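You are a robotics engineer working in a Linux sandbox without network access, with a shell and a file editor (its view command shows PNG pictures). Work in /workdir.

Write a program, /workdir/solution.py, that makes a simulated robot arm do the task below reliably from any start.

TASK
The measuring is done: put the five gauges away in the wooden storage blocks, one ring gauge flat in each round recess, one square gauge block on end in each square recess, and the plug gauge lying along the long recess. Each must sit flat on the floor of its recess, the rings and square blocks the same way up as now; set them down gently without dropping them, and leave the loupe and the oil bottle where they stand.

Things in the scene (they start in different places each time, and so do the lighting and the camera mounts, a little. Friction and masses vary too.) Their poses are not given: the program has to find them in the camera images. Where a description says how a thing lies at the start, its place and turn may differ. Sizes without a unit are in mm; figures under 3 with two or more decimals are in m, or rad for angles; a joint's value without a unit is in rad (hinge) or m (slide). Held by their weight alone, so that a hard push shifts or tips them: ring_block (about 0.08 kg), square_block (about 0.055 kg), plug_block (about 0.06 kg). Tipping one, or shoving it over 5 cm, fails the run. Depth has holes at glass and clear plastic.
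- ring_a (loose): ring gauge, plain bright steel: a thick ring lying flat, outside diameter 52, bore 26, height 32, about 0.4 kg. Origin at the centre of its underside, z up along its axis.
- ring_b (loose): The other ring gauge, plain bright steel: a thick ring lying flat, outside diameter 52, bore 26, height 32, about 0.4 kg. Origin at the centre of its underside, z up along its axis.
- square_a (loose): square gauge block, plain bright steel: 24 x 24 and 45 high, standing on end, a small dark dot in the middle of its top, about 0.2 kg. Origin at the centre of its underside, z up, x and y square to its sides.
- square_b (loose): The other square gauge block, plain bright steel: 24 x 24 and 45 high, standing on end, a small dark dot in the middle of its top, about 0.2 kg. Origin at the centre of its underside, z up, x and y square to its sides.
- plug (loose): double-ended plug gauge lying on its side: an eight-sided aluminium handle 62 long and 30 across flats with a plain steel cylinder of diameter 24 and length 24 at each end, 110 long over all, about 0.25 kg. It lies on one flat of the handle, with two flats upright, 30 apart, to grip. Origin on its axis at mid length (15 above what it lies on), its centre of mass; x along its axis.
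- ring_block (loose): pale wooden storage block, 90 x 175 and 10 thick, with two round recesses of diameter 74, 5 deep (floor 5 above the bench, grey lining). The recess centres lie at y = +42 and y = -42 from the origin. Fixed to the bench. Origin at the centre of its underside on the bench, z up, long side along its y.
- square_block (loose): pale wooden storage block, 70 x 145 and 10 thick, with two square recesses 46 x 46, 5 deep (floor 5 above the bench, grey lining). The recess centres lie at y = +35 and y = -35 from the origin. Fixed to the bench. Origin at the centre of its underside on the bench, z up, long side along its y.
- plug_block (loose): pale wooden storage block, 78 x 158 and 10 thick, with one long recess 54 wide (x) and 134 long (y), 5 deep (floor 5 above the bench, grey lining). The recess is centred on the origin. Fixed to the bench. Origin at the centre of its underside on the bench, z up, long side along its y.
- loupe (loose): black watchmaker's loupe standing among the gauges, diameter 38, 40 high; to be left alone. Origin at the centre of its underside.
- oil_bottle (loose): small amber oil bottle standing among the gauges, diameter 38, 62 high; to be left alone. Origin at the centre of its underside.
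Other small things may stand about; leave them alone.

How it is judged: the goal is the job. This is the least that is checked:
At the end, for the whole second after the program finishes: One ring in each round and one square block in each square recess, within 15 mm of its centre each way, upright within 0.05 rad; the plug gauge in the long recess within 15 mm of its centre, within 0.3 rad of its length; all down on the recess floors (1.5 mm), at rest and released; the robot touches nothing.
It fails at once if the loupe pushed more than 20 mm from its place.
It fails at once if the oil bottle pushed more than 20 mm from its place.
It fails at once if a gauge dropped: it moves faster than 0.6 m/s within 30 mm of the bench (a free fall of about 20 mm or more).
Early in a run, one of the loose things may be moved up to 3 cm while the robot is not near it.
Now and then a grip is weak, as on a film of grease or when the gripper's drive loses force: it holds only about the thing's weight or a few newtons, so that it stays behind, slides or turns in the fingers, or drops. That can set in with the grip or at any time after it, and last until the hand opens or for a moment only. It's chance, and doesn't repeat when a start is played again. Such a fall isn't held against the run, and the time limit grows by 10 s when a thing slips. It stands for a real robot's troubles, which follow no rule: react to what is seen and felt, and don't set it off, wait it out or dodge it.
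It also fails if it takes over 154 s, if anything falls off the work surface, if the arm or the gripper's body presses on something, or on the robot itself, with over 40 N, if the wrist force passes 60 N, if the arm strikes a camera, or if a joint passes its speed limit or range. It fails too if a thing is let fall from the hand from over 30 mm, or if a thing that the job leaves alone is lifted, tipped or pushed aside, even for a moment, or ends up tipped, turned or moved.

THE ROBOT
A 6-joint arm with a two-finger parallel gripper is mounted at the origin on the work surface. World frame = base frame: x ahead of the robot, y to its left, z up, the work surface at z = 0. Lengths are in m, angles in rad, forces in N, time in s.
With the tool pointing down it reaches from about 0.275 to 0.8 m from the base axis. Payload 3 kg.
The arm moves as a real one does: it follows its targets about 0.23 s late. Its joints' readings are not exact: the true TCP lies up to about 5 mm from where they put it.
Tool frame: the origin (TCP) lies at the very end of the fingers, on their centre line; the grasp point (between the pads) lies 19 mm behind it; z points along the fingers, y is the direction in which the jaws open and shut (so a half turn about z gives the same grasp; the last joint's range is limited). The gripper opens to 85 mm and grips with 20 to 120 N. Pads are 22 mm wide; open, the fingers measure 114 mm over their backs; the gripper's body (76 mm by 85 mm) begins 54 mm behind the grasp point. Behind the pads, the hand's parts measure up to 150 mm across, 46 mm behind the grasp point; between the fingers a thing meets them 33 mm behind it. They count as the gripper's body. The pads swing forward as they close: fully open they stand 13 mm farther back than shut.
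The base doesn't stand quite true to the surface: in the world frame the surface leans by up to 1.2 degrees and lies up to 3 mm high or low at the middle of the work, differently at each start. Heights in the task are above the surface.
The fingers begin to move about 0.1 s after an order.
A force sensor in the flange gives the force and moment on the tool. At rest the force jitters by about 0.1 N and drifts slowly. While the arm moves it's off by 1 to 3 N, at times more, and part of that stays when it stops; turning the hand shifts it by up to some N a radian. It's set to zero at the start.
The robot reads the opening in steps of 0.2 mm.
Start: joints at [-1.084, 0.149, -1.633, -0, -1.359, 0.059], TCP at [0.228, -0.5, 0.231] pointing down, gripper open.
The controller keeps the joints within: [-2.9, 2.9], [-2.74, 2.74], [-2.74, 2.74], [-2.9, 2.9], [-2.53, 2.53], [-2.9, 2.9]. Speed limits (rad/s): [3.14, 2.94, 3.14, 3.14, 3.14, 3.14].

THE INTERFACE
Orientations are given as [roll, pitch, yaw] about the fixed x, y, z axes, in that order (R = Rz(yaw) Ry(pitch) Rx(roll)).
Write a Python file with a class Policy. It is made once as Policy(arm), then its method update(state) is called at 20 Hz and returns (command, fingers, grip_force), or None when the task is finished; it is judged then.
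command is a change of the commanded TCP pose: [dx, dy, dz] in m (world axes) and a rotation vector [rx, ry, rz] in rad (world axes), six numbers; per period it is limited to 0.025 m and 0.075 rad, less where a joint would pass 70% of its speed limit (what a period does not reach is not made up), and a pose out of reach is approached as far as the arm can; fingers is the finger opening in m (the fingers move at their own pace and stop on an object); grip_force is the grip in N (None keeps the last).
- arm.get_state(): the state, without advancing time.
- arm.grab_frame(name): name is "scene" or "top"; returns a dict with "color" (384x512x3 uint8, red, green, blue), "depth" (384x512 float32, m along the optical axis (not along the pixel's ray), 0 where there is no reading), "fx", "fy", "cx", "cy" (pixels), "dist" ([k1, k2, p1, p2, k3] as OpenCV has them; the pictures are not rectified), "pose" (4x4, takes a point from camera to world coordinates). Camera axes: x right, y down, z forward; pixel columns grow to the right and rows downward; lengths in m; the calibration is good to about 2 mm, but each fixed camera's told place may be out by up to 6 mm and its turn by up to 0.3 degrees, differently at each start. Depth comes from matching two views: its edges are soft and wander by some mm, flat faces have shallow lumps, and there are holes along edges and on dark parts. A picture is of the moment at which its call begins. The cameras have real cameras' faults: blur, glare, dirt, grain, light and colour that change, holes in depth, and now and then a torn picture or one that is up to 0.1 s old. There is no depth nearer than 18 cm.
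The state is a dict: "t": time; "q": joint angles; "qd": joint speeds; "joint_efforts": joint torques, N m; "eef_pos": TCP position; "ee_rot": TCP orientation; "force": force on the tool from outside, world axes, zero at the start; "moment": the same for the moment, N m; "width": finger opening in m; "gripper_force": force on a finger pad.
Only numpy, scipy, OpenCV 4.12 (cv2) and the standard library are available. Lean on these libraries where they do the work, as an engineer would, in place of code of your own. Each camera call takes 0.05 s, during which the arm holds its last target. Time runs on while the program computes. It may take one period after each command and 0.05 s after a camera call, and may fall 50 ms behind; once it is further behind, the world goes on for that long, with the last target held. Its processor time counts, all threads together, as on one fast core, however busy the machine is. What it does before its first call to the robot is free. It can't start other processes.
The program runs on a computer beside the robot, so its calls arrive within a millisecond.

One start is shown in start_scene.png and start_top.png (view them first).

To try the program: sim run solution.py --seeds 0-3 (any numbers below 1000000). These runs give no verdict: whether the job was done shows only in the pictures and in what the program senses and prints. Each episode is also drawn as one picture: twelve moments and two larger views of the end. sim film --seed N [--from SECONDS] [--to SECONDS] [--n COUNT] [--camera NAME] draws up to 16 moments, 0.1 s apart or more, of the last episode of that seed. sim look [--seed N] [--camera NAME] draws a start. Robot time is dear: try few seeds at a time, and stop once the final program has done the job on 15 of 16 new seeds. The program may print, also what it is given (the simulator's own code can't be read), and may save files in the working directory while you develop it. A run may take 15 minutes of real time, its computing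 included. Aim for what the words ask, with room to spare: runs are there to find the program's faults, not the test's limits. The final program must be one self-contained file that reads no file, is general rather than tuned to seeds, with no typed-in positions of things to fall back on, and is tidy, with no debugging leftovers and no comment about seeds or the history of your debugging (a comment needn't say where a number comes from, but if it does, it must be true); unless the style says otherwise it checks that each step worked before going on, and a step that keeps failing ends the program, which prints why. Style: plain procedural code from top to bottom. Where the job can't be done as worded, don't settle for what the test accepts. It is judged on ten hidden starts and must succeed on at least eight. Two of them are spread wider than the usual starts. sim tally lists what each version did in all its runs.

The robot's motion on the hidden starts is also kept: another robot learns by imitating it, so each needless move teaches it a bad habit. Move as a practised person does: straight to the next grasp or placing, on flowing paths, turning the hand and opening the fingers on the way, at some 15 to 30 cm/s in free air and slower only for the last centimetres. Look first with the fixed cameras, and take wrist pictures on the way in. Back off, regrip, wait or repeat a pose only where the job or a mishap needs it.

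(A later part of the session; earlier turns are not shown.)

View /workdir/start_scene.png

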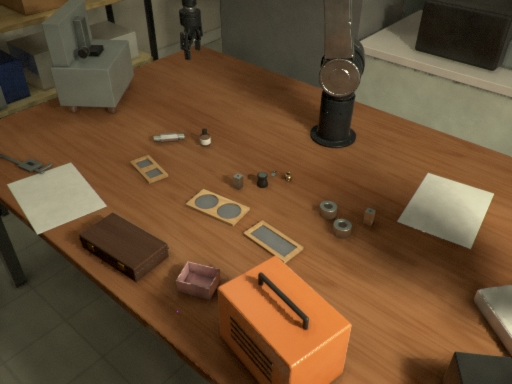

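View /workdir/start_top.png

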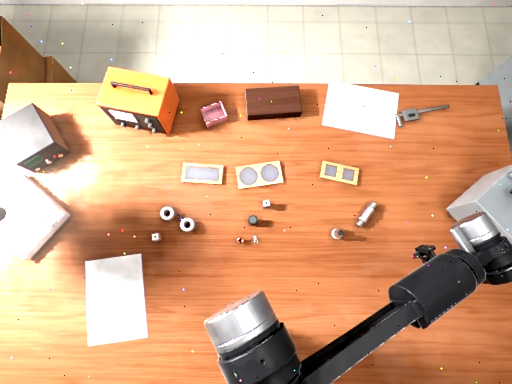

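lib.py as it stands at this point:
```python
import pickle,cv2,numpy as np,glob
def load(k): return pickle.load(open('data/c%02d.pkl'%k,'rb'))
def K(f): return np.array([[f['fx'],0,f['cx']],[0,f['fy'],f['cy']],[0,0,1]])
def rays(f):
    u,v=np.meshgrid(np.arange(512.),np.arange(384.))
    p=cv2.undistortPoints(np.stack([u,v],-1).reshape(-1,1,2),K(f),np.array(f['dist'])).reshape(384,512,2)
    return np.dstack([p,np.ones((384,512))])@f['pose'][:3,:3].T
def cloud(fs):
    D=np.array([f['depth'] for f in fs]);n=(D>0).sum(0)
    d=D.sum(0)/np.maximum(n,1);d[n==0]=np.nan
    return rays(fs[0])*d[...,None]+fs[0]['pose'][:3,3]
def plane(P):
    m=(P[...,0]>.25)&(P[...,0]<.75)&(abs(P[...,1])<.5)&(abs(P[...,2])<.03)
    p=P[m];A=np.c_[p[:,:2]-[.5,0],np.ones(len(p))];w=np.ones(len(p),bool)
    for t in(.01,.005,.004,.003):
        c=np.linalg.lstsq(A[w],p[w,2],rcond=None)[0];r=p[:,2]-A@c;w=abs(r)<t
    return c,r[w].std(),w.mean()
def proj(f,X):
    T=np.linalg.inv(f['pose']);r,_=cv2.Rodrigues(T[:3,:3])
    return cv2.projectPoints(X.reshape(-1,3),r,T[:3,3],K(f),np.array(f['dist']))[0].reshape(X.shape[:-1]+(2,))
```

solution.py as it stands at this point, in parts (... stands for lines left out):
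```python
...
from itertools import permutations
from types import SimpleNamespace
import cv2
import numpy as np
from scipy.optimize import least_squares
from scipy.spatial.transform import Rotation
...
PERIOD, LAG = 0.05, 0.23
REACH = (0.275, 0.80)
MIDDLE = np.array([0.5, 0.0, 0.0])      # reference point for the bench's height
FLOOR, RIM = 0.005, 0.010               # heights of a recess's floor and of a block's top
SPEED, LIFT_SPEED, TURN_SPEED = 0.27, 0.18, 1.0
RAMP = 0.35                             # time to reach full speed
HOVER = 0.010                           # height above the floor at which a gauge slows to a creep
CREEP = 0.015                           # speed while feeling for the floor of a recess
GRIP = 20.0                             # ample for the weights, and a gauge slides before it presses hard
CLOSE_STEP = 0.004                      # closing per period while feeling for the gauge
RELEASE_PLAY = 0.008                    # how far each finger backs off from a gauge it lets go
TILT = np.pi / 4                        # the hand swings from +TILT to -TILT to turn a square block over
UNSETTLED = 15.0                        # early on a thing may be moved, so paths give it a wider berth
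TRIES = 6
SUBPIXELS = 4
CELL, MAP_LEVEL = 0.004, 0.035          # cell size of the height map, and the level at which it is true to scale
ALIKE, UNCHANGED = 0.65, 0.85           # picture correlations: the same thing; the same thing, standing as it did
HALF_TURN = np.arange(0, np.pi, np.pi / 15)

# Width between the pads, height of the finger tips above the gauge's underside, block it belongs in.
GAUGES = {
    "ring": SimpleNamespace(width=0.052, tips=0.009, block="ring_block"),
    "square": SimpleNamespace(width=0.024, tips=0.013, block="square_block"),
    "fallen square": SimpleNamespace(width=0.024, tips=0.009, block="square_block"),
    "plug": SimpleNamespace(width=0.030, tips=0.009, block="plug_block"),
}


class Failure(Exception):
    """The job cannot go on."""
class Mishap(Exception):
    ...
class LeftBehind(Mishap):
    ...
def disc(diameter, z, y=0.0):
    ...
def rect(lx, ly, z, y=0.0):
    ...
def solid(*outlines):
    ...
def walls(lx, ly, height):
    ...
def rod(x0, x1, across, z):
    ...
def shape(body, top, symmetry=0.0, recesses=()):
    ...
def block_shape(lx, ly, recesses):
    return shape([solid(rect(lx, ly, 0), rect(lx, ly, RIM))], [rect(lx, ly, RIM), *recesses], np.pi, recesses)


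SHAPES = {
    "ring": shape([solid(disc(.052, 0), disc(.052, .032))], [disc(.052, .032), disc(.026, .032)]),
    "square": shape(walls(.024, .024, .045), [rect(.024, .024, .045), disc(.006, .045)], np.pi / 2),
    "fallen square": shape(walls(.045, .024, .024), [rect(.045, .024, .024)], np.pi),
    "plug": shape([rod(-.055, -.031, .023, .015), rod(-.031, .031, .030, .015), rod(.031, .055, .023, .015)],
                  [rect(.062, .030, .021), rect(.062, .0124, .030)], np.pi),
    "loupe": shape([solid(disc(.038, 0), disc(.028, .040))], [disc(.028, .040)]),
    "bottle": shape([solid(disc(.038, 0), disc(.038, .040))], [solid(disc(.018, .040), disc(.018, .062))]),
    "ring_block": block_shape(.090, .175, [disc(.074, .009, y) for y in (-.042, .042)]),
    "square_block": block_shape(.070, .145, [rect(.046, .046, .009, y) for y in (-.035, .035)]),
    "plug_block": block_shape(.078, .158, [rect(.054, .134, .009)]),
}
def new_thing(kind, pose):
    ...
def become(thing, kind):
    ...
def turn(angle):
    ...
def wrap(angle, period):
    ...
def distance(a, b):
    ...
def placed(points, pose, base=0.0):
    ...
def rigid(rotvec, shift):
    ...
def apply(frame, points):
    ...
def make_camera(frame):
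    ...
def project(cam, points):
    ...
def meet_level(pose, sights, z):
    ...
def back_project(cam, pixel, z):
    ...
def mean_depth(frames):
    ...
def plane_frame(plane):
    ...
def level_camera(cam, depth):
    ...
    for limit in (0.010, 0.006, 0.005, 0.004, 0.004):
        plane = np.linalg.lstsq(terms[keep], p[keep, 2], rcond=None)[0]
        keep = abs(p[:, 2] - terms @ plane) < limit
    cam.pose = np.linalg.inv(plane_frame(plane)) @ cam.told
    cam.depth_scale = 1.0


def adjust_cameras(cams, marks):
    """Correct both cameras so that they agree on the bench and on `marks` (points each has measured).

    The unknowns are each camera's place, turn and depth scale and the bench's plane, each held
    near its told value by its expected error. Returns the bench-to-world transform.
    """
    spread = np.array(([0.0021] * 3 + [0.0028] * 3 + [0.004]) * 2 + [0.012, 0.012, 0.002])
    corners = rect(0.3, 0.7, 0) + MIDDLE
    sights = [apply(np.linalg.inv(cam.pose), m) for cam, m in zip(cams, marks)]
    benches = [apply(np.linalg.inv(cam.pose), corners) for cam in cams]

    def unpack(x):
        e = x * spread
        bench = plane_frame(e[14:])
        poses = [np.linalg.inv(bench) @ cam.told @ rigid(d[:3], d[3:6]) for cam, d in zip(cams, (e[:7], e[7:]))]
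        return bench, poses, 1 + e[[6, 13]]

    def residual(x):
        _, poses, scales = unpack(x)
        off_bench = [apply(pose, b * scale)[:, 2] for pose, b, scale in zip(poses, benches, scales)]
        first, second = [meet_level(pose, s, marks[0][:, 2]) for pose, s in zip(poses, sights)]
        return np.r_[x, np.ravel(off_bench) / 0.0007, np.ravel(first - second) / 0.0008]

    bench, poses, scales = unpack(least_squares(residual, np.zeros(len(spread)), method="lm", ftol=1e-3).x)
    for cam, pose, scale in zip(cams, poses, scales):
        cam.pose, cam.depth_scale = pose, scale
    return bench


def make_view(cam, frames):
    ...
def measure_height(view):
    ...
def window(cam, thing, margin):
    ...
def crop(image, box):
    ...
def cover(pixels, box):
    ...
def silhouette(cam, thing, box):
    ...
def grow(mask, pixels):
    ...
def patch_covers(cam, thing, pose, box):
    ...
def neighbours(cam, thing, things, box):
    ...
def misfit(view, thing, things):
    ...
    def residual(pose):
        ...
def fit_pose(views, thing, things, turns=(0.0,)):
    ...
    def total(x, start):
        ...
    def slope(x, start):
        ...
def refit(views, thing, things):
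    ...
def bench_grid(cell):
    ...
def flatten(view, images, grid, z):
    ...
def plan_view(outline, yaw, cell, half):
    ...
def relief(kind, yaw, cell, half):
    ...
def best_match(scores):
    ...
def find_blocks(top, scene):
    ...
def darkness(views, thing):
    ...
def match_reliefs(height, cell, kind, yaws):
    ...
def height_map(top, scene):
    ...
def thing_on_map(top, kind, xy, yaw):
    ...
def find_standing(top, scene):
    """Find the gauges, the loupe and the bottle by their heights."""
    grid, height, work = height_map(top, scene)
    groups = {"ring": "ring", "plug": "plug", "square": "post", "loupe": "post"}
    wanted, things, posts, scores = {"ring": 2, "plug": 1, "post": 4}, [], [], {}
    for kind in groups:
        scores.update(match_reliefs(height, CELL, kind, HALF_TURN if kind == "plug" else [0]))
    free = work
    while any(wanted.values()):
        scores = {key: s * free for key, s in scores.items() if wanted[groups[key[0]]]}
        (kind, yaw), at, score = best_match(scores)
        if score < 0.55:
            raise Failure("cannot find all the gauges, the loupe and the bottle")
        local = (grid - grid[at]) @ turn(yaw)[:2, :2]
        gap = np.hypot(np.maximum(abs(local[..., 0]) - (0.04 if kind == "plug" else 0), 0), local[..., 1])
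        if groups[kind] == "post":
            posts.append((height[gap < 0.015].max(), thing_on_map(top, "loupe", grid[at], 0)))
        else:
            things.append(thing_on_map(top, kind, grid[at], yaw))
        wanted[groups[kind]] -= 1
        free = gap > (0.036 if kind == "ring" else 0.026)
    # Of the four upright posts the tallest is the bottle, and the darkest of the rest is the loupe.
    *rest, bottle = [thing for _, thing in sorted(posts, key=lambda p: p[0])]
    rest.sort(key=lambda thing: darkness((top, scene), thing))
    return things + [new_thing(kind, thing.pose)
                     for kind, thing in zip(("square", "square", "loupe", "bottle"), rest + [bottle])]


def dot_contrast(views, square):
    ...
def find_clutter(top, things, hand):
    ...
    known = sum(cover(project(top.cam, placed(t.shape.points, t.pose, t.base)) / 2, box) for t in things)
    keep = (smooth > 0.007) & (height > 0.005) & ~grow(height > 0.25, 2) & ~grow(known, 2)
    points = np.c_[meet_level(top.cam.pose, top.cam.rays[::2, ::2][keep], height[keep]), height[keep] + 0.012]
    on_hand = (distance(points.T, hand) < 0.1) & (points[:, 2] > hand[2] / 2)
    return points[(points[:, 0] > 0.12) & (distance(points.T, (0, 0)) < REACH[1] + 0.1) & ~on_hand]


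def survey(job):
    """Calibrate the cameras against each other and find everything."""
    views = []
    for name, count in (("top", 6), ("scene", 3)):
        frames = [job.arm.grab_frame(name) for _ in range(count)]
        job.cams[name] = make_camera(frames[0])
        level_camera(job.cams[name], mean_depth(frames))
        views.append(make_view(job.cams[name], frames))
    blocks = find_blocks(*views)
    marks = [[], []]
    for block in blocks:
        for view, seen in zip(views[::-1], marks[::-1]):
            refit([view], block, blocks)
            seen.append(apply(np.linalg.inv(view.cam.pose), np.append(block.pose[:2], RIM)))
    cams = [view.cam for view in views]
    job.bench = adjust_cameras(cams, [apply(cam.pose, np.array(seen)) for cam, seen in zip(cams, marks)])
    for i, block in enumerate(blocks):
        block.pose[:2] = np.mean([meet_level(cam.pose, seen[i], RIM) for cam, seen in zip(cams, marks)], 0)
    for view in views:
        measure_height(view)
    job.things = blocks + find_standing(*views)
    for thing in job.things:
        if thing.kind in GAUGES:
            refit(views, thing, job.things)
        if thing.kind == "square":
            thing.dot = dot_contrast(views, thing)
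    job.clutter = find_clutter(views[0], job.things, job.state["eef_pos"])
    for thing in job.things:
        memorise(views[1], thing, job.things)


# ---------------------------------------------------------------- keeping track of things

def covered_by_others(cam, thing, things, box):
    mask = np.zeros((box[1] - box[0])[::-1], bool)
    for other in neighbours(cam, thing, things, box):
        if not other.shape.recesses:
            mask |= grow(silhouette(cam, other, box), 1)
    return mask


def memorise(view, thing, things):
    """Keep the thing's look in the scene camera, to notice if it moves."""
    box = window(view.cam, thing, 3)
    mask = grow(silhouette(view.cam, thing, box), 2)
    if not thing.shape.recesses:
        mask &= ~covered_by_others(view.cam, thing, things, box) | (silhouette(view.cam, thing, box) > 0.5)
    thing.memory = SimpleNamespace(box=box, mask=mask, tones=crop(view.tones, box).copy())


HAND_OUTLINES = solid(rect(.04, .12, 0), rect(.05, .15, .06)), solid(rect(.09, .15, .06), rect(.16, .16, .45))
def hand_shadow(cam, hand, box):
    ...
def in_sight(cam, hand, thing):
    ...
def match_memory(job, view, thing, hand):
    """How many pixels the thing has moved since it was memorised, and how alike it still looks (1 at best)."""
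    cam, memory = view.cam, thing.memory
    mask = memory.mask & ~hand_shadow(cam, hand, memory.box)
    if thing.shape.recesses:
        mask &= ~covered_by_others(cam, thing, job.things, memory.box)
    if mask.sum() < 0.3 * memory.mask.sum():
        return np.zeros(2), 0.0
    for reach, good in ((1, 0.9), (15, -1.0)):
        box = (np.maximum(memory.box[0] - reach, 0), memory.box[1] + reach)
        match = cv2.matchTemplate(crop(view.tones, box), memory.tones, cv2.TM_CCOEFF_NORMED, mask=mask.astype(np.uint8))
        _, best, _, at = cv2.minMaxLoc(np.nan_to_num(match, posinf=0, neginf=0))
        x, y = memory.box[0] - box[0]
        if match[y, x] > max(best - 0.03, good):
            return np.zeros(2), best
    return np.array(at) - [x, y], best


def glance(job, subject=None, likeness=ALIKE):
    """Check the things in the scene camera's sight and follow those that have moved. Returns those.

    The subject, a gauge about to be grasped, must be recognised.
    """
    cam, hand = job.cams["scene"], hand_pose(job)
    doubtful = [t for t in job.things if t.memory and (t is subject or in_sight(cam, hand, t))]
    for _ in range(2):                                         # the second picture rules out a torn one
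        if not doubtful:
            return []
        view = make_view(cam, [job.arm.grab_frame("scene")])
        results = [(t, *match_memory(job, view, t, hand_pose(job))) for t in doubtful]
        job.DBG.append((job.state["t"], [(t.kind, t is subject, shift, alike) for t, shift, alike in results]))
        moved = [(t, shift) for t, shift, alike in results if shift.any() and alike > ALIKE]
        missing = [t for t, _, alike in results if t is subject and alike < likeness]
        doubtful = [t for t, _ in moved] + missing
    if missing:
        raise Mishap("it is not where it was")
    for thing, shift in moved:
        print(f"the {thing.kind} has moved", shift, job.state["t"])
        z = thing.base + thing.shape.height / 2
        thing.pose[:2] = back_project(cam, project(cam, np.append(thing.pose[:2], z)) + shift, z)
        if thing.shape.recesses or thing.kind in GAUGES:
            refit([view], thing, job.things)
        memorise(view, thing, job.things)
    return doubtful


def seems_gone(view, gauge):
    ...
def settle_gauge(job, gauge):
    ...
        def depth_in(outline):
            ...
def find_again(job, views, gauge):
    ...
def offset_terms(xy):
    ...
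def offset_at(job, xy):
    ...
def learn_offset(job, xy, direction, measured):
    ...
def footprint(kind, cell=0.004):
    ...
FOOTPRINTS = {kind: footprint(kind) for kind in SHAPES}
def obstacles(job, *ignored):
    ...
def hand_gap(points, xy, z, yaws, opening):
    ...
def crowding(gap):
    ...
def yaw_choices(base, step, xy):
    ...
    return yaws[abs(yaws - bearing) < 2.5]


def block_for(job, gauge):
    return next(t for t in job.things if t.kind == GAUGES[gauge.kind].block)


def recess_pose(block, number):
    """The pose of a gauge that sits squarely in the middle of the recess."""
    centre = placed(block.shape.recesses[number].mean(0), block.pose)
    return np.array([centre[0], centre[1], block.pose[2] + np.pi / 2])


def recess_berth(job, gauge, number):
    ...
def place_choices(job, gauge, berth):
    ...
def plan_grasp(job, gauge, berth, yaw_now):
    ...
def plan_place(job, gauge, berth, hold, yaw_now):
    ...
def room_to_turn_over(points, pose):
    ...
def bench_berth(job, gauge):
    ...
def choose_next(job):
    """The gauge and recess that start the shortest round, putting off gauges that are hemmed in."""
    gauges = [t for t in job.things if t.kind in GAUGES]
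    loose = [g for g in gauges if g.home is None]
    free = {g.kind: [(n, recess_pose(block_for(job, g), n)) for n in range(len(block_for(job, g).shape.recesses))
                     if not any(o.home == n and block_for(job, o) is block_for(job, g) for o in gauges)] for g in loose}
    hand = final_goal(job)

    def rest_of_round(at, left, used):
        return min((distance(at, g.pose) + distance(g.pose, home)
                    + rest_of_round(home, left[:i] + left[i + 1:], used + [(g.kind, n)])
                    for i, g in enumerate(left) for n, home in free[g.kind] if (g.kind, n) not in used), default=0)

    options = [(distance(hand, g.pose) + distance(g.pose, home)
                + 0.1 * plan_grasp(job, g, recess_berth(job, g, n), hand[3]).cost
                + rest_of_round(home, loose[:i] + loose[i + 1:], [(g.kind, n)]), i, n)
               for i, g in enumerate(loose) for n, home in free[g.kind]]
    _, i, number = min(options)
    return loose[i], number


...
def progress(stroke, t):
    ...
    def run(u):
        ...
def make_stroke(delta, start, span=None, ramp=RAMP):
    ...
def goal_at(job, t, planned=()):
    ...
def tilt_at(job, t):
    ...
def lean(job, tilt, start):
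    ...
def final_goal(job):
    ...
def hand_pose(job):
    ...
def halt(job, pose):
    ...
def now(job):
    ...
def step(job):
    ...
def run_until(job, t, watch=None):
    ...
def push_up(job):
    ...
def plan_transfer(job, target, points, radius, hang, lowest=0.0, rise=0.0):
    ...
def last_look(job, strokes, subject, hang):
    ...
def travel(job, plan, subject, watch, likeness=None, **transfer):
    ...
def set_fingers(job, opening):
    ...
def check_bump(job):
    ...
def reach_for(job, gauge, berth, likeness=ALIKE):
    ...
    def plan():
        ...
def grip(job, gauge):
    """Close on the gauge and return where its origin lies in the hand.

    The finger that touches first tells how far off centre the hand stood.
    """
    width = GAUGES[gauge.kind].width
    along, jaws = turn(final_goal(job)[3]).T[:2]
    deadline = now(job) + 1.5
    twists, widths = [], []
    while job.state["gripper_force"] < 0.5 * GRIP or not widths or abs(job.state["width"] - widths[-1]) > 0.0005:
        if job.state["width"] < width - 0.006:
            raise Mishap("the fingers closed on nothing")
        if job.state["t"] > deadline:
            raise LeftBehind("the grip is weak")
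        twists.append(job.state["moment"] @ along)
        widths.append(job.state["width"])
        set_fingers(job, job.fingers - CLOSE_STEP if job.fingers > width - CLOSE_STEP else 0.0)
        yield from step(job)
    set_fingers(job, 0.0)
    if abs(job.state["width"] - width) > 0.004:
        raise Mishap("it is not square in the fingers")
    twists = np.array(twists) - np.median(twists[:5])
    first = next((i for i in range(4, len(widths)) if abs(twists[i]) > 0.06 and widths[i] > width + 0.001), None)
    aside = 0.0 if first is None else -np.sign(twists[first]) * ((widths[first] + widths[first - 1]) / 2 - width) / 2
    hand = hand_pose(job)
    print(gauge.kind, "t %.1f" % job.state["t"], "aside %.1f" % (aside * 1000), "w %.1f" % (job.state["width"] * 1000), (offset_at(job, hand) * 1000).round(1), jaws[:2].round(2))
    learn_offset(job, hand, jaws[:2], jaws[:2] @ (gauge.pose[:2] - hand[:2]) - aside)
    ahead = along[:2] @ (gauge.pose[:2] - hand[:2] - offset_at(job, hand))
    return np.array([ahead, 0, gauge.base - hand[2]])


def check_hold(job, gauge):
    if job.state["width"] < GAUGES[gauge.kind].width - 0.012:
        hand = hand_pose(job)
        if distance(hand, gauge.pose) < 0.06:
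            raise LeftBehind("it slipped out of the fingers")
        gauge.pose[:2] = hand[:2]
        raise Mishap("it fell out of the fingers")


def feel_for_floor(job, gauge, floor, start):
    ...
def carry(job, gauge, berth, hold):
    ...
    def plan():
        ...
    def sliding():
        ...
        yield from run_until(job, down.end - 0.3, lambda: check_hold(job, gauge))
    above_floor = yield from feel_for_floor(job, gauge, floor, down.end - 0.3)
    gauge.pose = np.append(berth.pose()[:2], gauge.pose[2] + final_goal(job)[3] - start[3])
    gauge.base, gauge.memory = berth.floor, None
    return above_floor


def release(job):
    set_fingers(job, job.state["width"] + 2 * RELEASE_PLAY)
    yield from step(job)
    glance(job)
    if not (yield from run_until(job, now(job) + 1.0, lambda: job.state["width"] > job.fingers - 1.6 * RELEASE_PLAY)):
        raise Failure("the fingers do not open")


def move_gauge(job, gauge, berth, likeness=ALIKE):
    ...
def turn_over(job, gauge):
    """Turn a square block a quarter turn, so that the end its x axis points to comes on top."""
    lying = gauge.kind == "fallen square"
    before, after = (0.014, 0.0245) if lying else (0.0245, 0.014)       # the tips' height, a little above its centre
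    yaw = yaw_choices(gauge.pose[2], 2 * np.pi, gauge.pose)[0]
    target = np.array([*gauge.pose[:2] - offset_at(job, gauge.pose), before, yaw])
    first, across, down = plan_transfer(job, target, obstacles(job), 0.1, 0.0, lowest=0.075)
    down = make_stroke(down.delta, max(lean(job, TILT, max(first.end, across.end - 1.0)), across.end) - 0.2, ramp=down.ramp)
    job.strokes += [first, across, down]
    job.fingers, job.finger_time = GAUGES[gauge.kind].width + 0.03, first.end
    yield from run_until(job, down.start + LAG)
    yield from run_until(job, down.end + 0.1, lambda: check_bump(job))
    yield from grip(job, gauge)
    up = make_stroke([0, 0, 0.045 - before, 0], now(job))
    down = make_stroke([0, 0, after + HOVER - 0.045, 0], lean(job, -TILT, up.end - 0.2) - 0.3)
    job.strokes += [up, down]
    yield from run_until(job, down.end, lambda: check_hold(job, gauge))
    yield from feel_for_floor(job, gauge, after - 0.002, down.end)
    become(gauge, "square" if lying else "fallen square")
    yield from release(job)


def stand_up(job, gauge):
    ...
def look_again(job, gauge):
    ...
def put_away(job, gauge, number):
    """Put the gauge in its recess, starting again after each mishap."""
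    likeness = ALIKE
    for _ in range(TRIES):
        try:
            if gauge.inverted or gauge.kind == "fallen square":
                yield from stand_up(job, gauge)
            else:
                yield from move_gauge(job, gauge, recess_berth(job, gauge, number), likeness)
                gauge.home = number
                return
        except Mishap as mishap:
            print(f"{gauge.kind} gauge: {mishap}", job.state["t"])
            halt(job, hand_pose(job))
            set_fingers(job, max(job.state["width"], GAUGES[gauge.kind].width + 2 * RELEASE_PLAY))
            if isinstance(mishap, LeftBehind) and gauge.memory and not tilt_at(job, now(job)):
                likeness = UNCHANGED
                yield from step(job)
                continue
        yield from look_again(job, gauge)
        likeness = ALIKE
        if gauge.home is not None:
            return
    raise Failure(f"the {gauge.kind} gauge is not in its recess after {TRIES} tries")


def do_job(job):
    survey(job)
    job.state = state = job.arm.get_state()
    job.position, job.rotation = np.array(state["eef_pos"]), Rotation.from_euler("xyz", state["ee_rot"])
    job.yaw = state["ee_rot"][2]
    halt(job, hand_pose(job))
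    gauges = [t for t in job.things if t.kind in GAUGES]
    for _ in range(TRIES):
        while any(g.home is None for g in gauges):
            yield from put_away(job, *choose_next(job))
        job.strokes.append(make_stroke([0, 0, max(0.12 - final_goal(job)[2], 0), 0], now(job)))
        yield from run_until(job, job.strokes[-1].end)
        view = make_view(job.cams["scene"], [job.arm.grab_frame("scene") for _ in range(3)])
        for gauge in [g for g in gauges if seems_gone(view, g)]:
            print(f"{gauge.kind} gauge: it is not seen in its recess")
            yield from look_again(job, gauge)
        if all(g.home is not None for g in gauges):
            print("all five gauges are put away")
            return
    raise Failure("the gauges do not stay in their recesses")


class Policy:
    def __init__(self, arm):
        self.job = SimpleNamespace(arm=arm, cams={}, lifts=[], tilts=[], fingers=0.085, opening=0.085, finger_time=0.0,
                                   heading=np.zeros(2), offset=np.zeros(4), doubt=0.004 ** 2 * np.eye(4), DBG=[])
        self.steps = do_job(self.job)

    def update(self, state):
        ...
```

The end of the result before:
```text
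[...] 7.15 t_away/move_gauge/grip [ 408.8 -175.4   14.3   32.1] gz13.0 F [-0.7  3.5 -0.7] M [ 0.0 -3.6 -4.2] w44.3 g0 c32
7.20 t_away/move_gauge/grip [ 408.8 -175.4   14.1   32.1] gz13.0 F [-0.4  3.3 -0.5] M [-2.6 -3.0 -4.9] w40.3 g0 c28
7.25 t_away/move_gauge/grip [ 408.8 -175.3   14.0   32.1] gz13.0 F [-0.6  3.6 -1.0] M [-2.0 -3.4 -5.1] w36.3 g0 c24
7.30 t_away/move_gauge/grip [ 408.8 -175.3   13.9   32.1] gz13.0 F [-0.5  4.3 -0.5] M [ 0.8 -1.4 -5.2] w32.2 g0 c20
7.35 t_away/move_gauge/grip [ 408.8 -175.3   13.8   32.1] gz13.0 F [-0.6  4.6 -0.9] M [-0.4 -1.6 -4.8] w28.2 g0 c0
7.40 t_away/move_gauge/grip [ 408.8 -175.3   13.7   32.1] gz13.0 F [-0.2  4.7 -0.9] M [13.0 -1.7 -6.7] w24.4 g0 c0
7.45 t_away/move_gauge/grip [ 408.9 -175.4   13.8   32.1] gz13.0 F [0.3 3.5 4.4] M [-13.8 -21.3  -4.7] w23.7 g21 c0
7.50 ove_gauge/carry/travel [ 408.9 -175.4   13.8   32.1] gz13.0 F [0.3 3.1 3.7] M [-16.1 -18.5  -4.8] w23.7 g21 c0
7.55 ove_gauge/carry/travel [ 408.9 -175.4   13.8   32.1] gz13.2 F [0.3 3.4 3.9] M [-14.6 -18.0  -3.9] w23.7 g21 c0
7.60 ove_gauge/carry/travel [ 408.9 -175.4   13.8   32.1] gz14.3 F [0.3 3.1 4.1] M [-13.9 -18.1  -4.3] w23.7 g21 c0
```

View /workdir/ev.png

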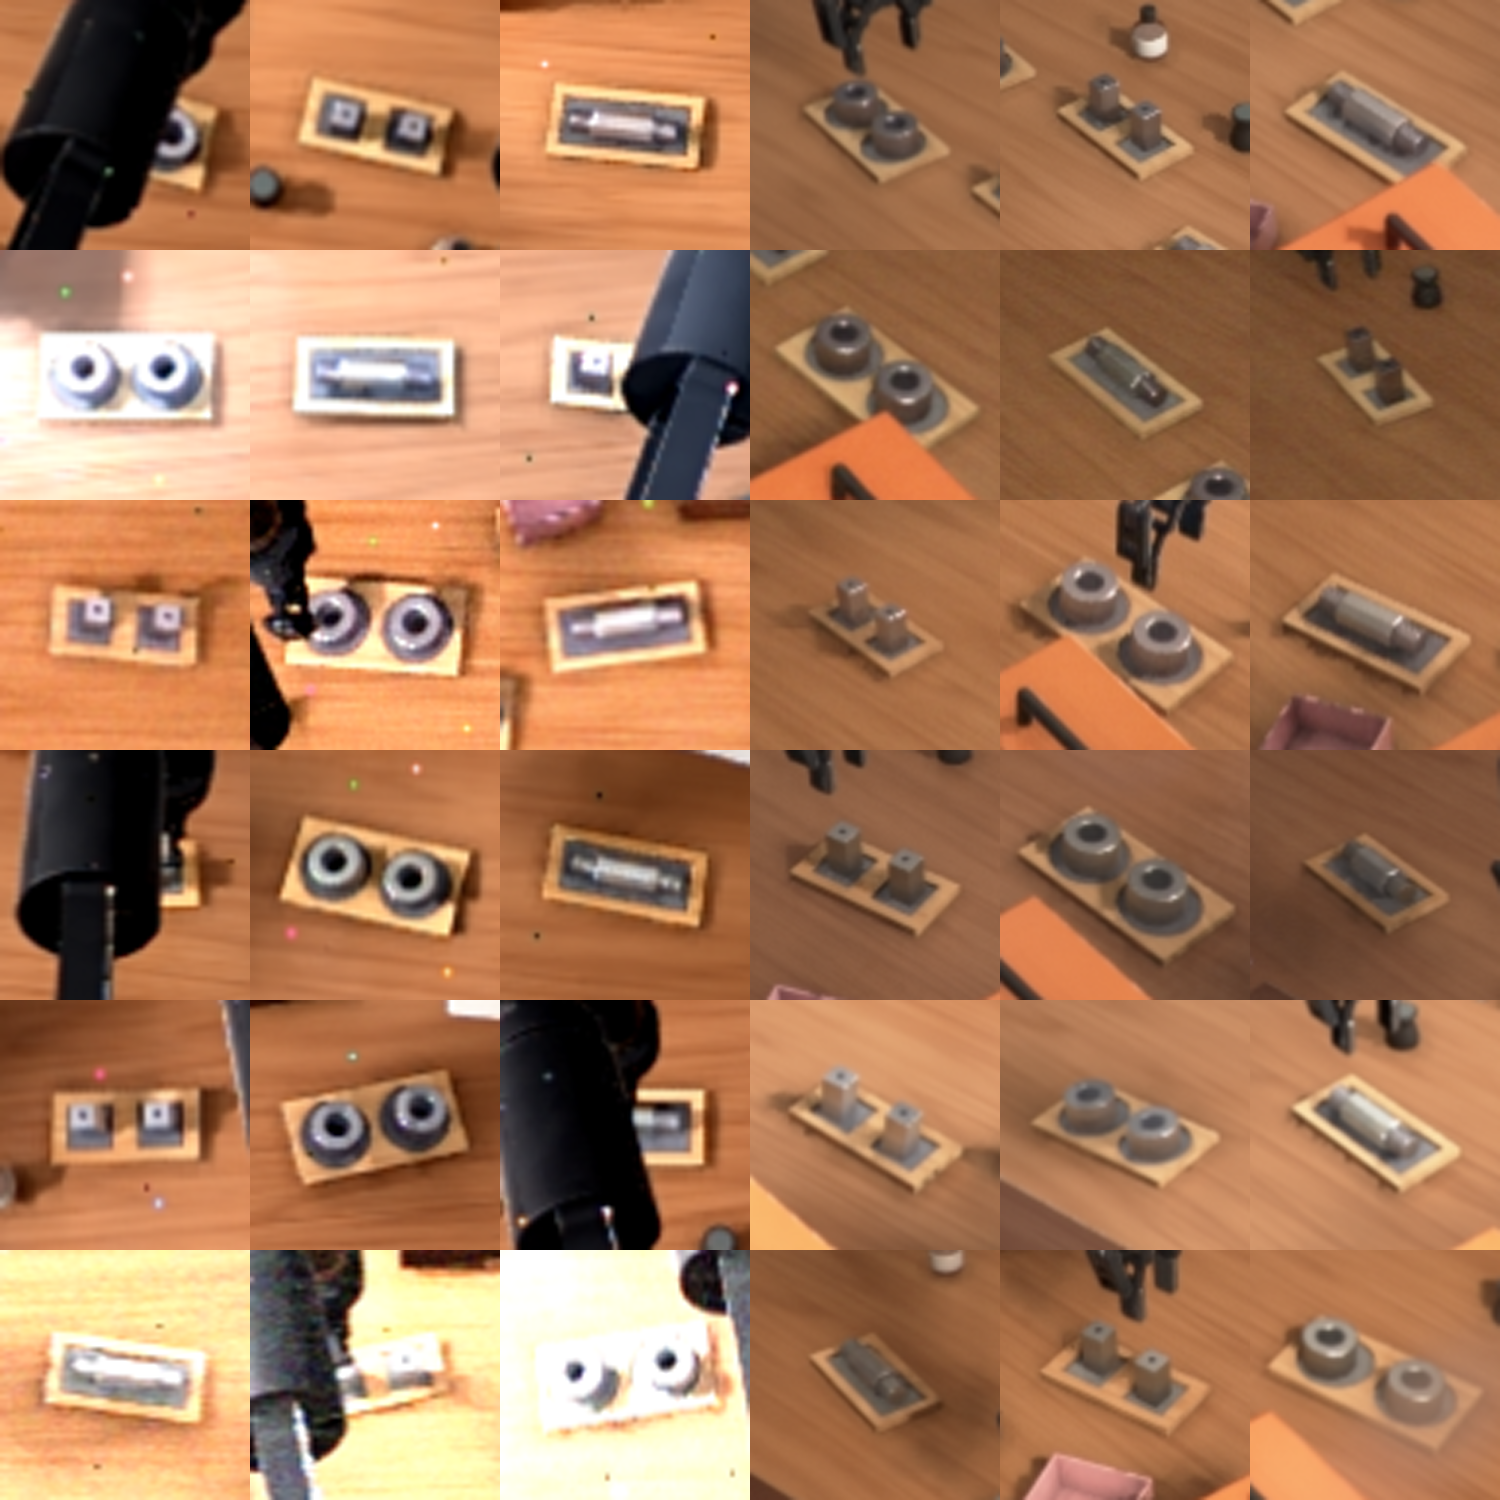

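```bash
cd /workdir; python3 - <<'E'
s=open('solution.py').read()
def sub(a,b,new):
    global s
    i=s.index(a); j=s.index(b,i) if b else len(s)
    s=s[:i]+new+s[j:]
def rep(a,b):
    global s
    assert a in s,a
    s=s.replace(a,b)
sub('def survey','# ---------------------------------------------------------------- keeping','''def measure_marks(views, things, marks):
    """Each camera's own measure of the marks (things with clear outlines), as points in its axes."""
    sights = [[], []]
    for mark in marks:
        for view, seen in zip(views, sights):
            pose = fit_pose([view], mark, things)
            seen.append(apply(np.linalg.inv(view.cam.pose), np.append(pose[:2], mark.shape.height)))
    return np.array(sights)


def survey(job):
    """Find everything, and calibrate the cameras against each other."""
    views = []
    for name, count in (("top", 6), ("scene", 3)):
        frames = [job.arm.grab_frame(name) for _ in range(count)]
        job.cams[name] = make_camera(frames[0])
        level_camera(job.cams[name], mean_depth(frames))
        views.append(make_view(job.cams[name], frames))
    top, scene = views
    blocks = find_blocks(top, scene)
    sights = measure_marks(views, blocks, blocks)
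    seen_from_top, seen_from_side = [apply(view.cam.pose, s) for view, s in zip(views, sights)]
    scene.cam.pose[:2, 3] += np.median(seen_from_top - seen_from_side, 0)[:2]
    things = blocks + find_standing(top, scene)
    rings = [t for t in things if t.kind == "ring"]
    sights = np.concatenate([sights, measure_marks(views, things, rings)], 1)
    before = top.cam.pose
    job.bench = adjust_cameras([top.cam, scene.cam], sights, np.array([t.shape.height for t in blocks + rings]))
    for view in views:
        measure_height(view)
    for block, place in zip(blocks, seen_from_top):
        block.pose[:2] = place[:2]
    for thing in things:
        sight = apply(np.linalg.inv(before), np.append(thing.pose[:2], thing.shape.height))
        thing.pose[:2] = meet_level(top.cam.pose, sight, thing.shape.height)
    for thing in things:
        if thing.kind in GAUGES or thing.shape.recesses:
            refit(views, thing, things)
        if thing.kind == "square":
            thing.dot = dot_contrast(views, thing)
        memorise(scene, thing, things)
    job.things, job.clutter = things, find_clutter(top, things, job.state["eef_pos"])


''')
rep('def adjust_cameras(cams, marks):','def adjust_cameras(cams, sights, heights):')
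rep("on `marks` (points each has measured).","on marks that each has sighted.")
rep("    sights = [apply(np.linalg.inv(cam.pose), m) for cam, m in zip(cams, marks)]\n","")
rep("marks[0][:, 2]","heights")
rep('''    bench, poses, scales = unpack(least_squares(residual, np.zeros(len(spread)), method="lm", ftol=1e-3).x)''',
'''    bench, poses, scales = unpack(least_squares(residual, np.zeros(len(spread)), loss="soft_l1", f_scale=2.0, ftol=1e-3).x)''')
rep("if score < 0.55:","if score < 0.6:")
rep("mask=mask, tones=crop(view.tones, box).copy())","mask=mask, tones=smoothed(view, box))")
rep("match = cv2.matchTemplate(crop(view.tones, box), memory","match = cv2.matchTemplate(smoothed(view, box), memory")
rep('''def memorise(''','''def smoothed(view, box):
    return cv2.GaussianBlur(crop(view.tones, box), (3, 3), 0.6)


def memorise(''')
rep("if t.memory and (t is subject or in_sight(cam, hand, t))]","if t.memory and t is not job.held and (t is subject or in_sight(cam, hand, t))]")
rep("if shift.any() and alike > ALIKE]","if abs(shift).max() > bool(contents(job, t)) and alike > ALIKE]")
rep('''            refit([view], thing, job.things)
        memorise(view''','''            refit([view], thing, job.things)
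        for gauge in contents(job, thing):
            gauge.pose[:2] = recess_pose(thing, gauge.home)[:2]
        memorise(view''')
rep('''def recess_pose(''','''def contents(job, block):
    return [t for t in job.things if t.home is not None and GAUGES[t.kind].block == block.kind]


def recess_pose(''')
rep("if not any(o.home == n and block_for(job, o) is block_for(job, g) for o in gauges)]","if all(o.home != n for o in contents(job, block_for(job, g)))]")
rep('''    gauges = [t for t in job.things if t.kind in GAUGES]
    loose = [g for g in gauges if g.home is None]''','''    loose = [t for t in job.things if t.kind in GAUGES and t.home is None]''')
rep('''    hand = hand_pose(job)
    print(gauge.kind, "t''','''    job.held, hand = gauge, hand_pose(job)
    print(gauge.kind, "t''')
rep('''def release(job):
''','''def release(job):
    job.held = None
''')
rep('''            halt(job, hand_pose(job))
            set_fingers''','''            halt(job, hand_pose(job))
            job.held = None
            set_fingers''')
rep("heading=np.zeros(2),","held=None, heading=np.zeros(2),")
rep('''    become(gauge, "square" if lying else "fallen square")
''','''    become(gauge, "square" if lying else "fallen square")
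    gauge.memory = None
''')
sub('def do_job','    gauges = [t for t in job.things if t.kind in GAUGES]\n    for _','''def first_look(job):
    """Survey the bench; if something is not to be seen, swing the arm further aside and try again."""
    state = job.state
    job.position, job.rotation = np.array(state["eef_pos"]), Rotation.from_euler("xyz", state["ee_rot"])
    job.yaw = state["ee_rot"][2]
    try:
        survey(job)
    except Failure as failure:
        print(f"{failure}; looking again")
        job.bench = np.eye(4)
        hand = hand_pose(job)
        halt(job, hand)
        swing = 0.35 * np.sign(hand[1])
        job.strokes.append(make_stroke([*(turn(swing) @ hand[:3] * [0.85, 0.85, 1] - hand[:3]), swing], now(job)))
        yield from run_until(job, job.strokes[-1].end + LAG)
        survey(job)
    job.state = job.arm.get_state()
    halt(job, hand_pose(job))


def do_job(job):
    yield from first_look(job)
''')
open('solution.py','w').write(s)
E
cat > t7.py <<'E'
import solution as S
from solution import *
import lib,pickle,glob,time
np.set_printoptions(precision=1,suppress=True,linewidth=150)
class A:
    def __init__(s,d):s.d=d;s.i=0
    def grab_frame(s,n):s.i+=1;return s.d[n][s.i%len(s.d[n])]
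bm=S.best_match;sc=[]
def spy(x):
    r=bm(x);sc.append(round(float(r[2]),2));return r
S.best_match=spy
for k in range(10):
    d=lib.load(k);j=SimpleNamespace(arm=A(d),cams={},state=d['state']);sc.clear();t=time.process_time();survey(j);t=time.process_time()-t
    V=[make_view(j.cams[n],d[n][:c]) for n,c in(('top',6),('scene',3))]
    print(k,round(t,2),sc,*[(g.kind[:3],(fit_pose([V[1]],g,j.things)-g.pose)[:2]*1000) for g in j.things if g.kind in GAUGES])
    grid,h,w=height_map(*V)
    for g in j.things[3:]:w&=np.linalg.norm(grid-g.pose[:2],axis=2)>g.shape.radius+.015
    print('   false',[round(float((list(match_reliefs(h,CELL,x,[0]).values())[0]*w).max()),2) for x in('ring','square','loupe','fallen square')])
E
OMP_NUM_THREADS=1 python3 t7.py | sed 's/array//g'
cat > topple_tail.py <<'E'

_first=first_look
def first_look(job):
    yield from _first(job)
    yield from run_until(job,6.0)
    glance(job)
    g=[t for t in job.things if t.kind=='square'][0]
    berth=bench_berth(job,g)
    yield from move_gauge(job,g,berth)
    g.pose[2]=berth.pose()[2]
    yield from turn_over(job,g)
    job.heading=turn(g.pose[2])[:2,0]*(-1 if WRIGHT else 1)
    print('laid down',job.state['t'])
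    yield from look_again(job,g)
E
(cat solution.py; echo WRIGHT=False; cat topple_tail.py dbg_tail.py) > topple.py; sim run topple.py --seeds 10
```

```text
0 0.73 [0.68, 0.66, 0.53, 0.96, 0.94, 0.94, 0.93, 0.93, 0.92, 0.91] ('plu', ([0.2, 0.9])) ('rin', ([0., 0.])) ('rin', ([0.5, 0.3])) ('squ', ([-0.9,  1.3])) ('squ', ([0.1, 0.3]))
   false [0.47, 0.62, 0.55, 0.56]
1 0.7 [0.67, 0.65, 0.59, 0.93, 0.93, 0.93, 0.93, 0.92, 0.91, 0.9] ('plu', ([0.3, 0.3])) ('rin', ([0., 0.])) ('rin', ([0., 0.])) ('squ', ([-0.5, -0.4])) ('squ', ([0.3, 0.2]))
   false [0.54, 0.53, 0.52, 0.64]
2 0.7 [0.66, 0.65, 0.6, 0.97, 0.94, 0.94, 0.92, 0.91, 0.9, 0.88] ('plu', ([-2.1, -1.2])) ('rin', ([ 0.6, -0. ])) ('rin', ([ 0.4, -0.6])) ('squ', ([0.6, 0.3])) ('squ', ([-0.1,  0.7]))
   false [0.61, 0.58, 0.54, 0.76]
3 0.67 [0.65, 0.57, 0.56, 0.94, 0.94, 0.92, 0.91, 0.9, 0.9, 0.86] ('plu', ([-1.7, -4.6])) ('rin', ([ 0.6, -0. ])) ('rin', ([0.8, 0.4])) ('squ', ([0.8, 0.5])) ('squ', ([0.7, 0.1]))
   false [0.52, 0.51, 0.47, 0.59]
4 0.67 [0.7, 0.66, 0.64, 0.94, 0.94, 0.91, 0.89, 0.89, 0.88, 0.88] ('rin', ([-0.,  0.])) ('rin', ([-0. , -0.5])) ('plu', ([ 0.6, -1. ])) ('squ', ([ 1.6, -1.3])) ('squ', ([ 0.5, -2. ]))
   false [0.51, 0.64, 0.56, 0.63]
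5 0.72 [0.62, 0.58, 0.56, 0.96, 0.95, 0.93, 0.91, 0.9, 0.89, 0.89] ('plu', ([-0.9, -0.3])) ('rin', ([0.7, 0.1])) ('rin', ([0., 0.])) ('squ', ([0., 0.])) ('squ', ([ 0.1, -0.5]))
   false [0.56, 0.57, 0.52, 0.66]
6 0.7 [0.65, 0.63, 0.56, 0.94, 0.94, 0.93, 0.92, 0.89, 0.87, 0.85] ('plu', ([ 2.1, -0.5])) ('rin', ([ 0.1, -0.1])) ('rin', ([0.2, 0.3])) ('squ', ([0., 0.])) ('squ', ([-0.2,  0.6]))
   false [0.57, 0.53, 0.51, 0.74]
7 0.7 [0.65, 0.62, 0.61, 0.92, 0.91, 0.91, 0.9, 0.89, 0.88, 0.85] ('rin', ([0.6, 0.1])) ('rin', ([0.3, 0.6])) ('plu', ([ 0.5, -1.8])) ('squ', ([1.1, 0.5])) ('squ', ([0.5, 0.5]))
   false [0.59, 0.59, 0.6, 0.68]
8 0.72 [0.72, 0.69, 0.58, 0.95, 0.95, 0.91, 0.91, 0.87, 0.85, 0.83] ('plu', ([-1.1, -2.9])) ('rin', ([ 0.2, -0.1])) ('rin', ([ 0.3, -0. ])) ('squ', ([-0.3, -2.1])) ('squ', ([ 0.6, -1.2]))
   false [0.44, 0.63, 0.58, 0.49]
9 0.69 [0.68, 0.65, 0.59, 0.94, 0.94, 0.94, 0.93, 0.93, 0.92, 0.88] ('plu', ([ 0.1, -1.4])) ('rin', ([ 0.5, -0.6])) ('rin', ([ 0.2, -0. ])) ('squ', ([-0. , -0.1])) ('squ', ([ 0.8, -0.3]))
   false [0.54, 0.56, 0.54, 0.73]
seed 10: stopped at 66.23 s: the program stopped with an error, or used up its computing time (66.23 s, 0.57 s of it while the program computed)
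  peaks (forces smoothed over 0.04 s; joint_speed as a share of its limit): {'wrist_N': 30.52, 'joint_speed': 0.46}
  printed:
    Traceback (most recent call last):
      File "/workdir/topple.py", line 1295, in update
        pickle.dump(dict(log=s.log,frames=s.spy.frames[:60],end=end,job={k:v for k,v in vars(j).items() if k!='arm'}),open(name,'wb'))
        ~~~~~~~~~~~^^^^^^^^^^^^^^^^^^^^^^^^^^^^^^^^^^^^^^^^^^^^^^^^^^^^^^^^^^^^^^^^^^^^^^^^^^^^^^^^^^^^^^^^^^^^^^^^^^^^^^^^^^^^^^^^^^^
    OSError: [Errno 27] File too large
    the plug_block has moved [ 5 -1] 9.1833
    square t 10.8 aside 0.0 w 23.7 [0. 0.] [0.3  0.95]
       touch -0.0 [ 0.3 -0.2] t 13.0
    square t 18.6 aside 0.0 w 23.5 [-0.3 -1. ] [-0.77 -0.64]
       touch 0.3 [0.1 0.1] t 22.7
    laid down 22.8333
    find again fallen square 0.958177626132965 [0.4  0.33] 0.025354251 {'square': 0.79, 'fallen square': 0.96}
      -> [0.40057766 0.33201792 2.21119124] 0.0 None False
    ring t 26.8 aside 0.0 w 52.2 [-0.4 -0.9] [-0.87 -0.5 ]
       touch 0.1 [0.7 0.2] t 29.2
    ring t 32.0 aside 5.1 w 51.9 [-0.6 -0.9] [-0.87 -0.5 ]
       touch 0.3 [1.3 0.6] t 34.5
    fallen square t 40.0 aside 0.0 w 23.5 [ 1.4 -1.4] [0.8 0.6]
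       touch 0.7 [ 0.1 -0.4] t 44.0
    find again square 0.9521769923759141 [0.404 0.334] 0.043692835 {'square': 0.95, 'fallen square': 0.6}
    dot 0.3730774 0.341084
      -> [0.40276614 0.33208651 0.60767254] 0.0 None False
    square t 49.2 aside 0.0 w 23.7 [ 1.4 -1.4] [0.82 0.57]
       touch 0.6 [ 1.2 -0.2] t 52.4
       travel plug 0.125 0.45
    plug t 55.9 aside 9.1 w 29.5 [-0.1 -2. ] [ 0.33 -0.94]
       touch -0.1 [ 1.2 -0.8] t 59.0
       travel square 0.125 0.35
    square t 61.6 aside 0.0 w 23.7 [-3.9  4.1] [ 0.95 -0.31]
       touch -1.0 [ 1.1 -0.4] t 64.6
    all five gauges are put away
seed 10 drawn, picture: /workdir/pics/film_25_10.png
1 run
```

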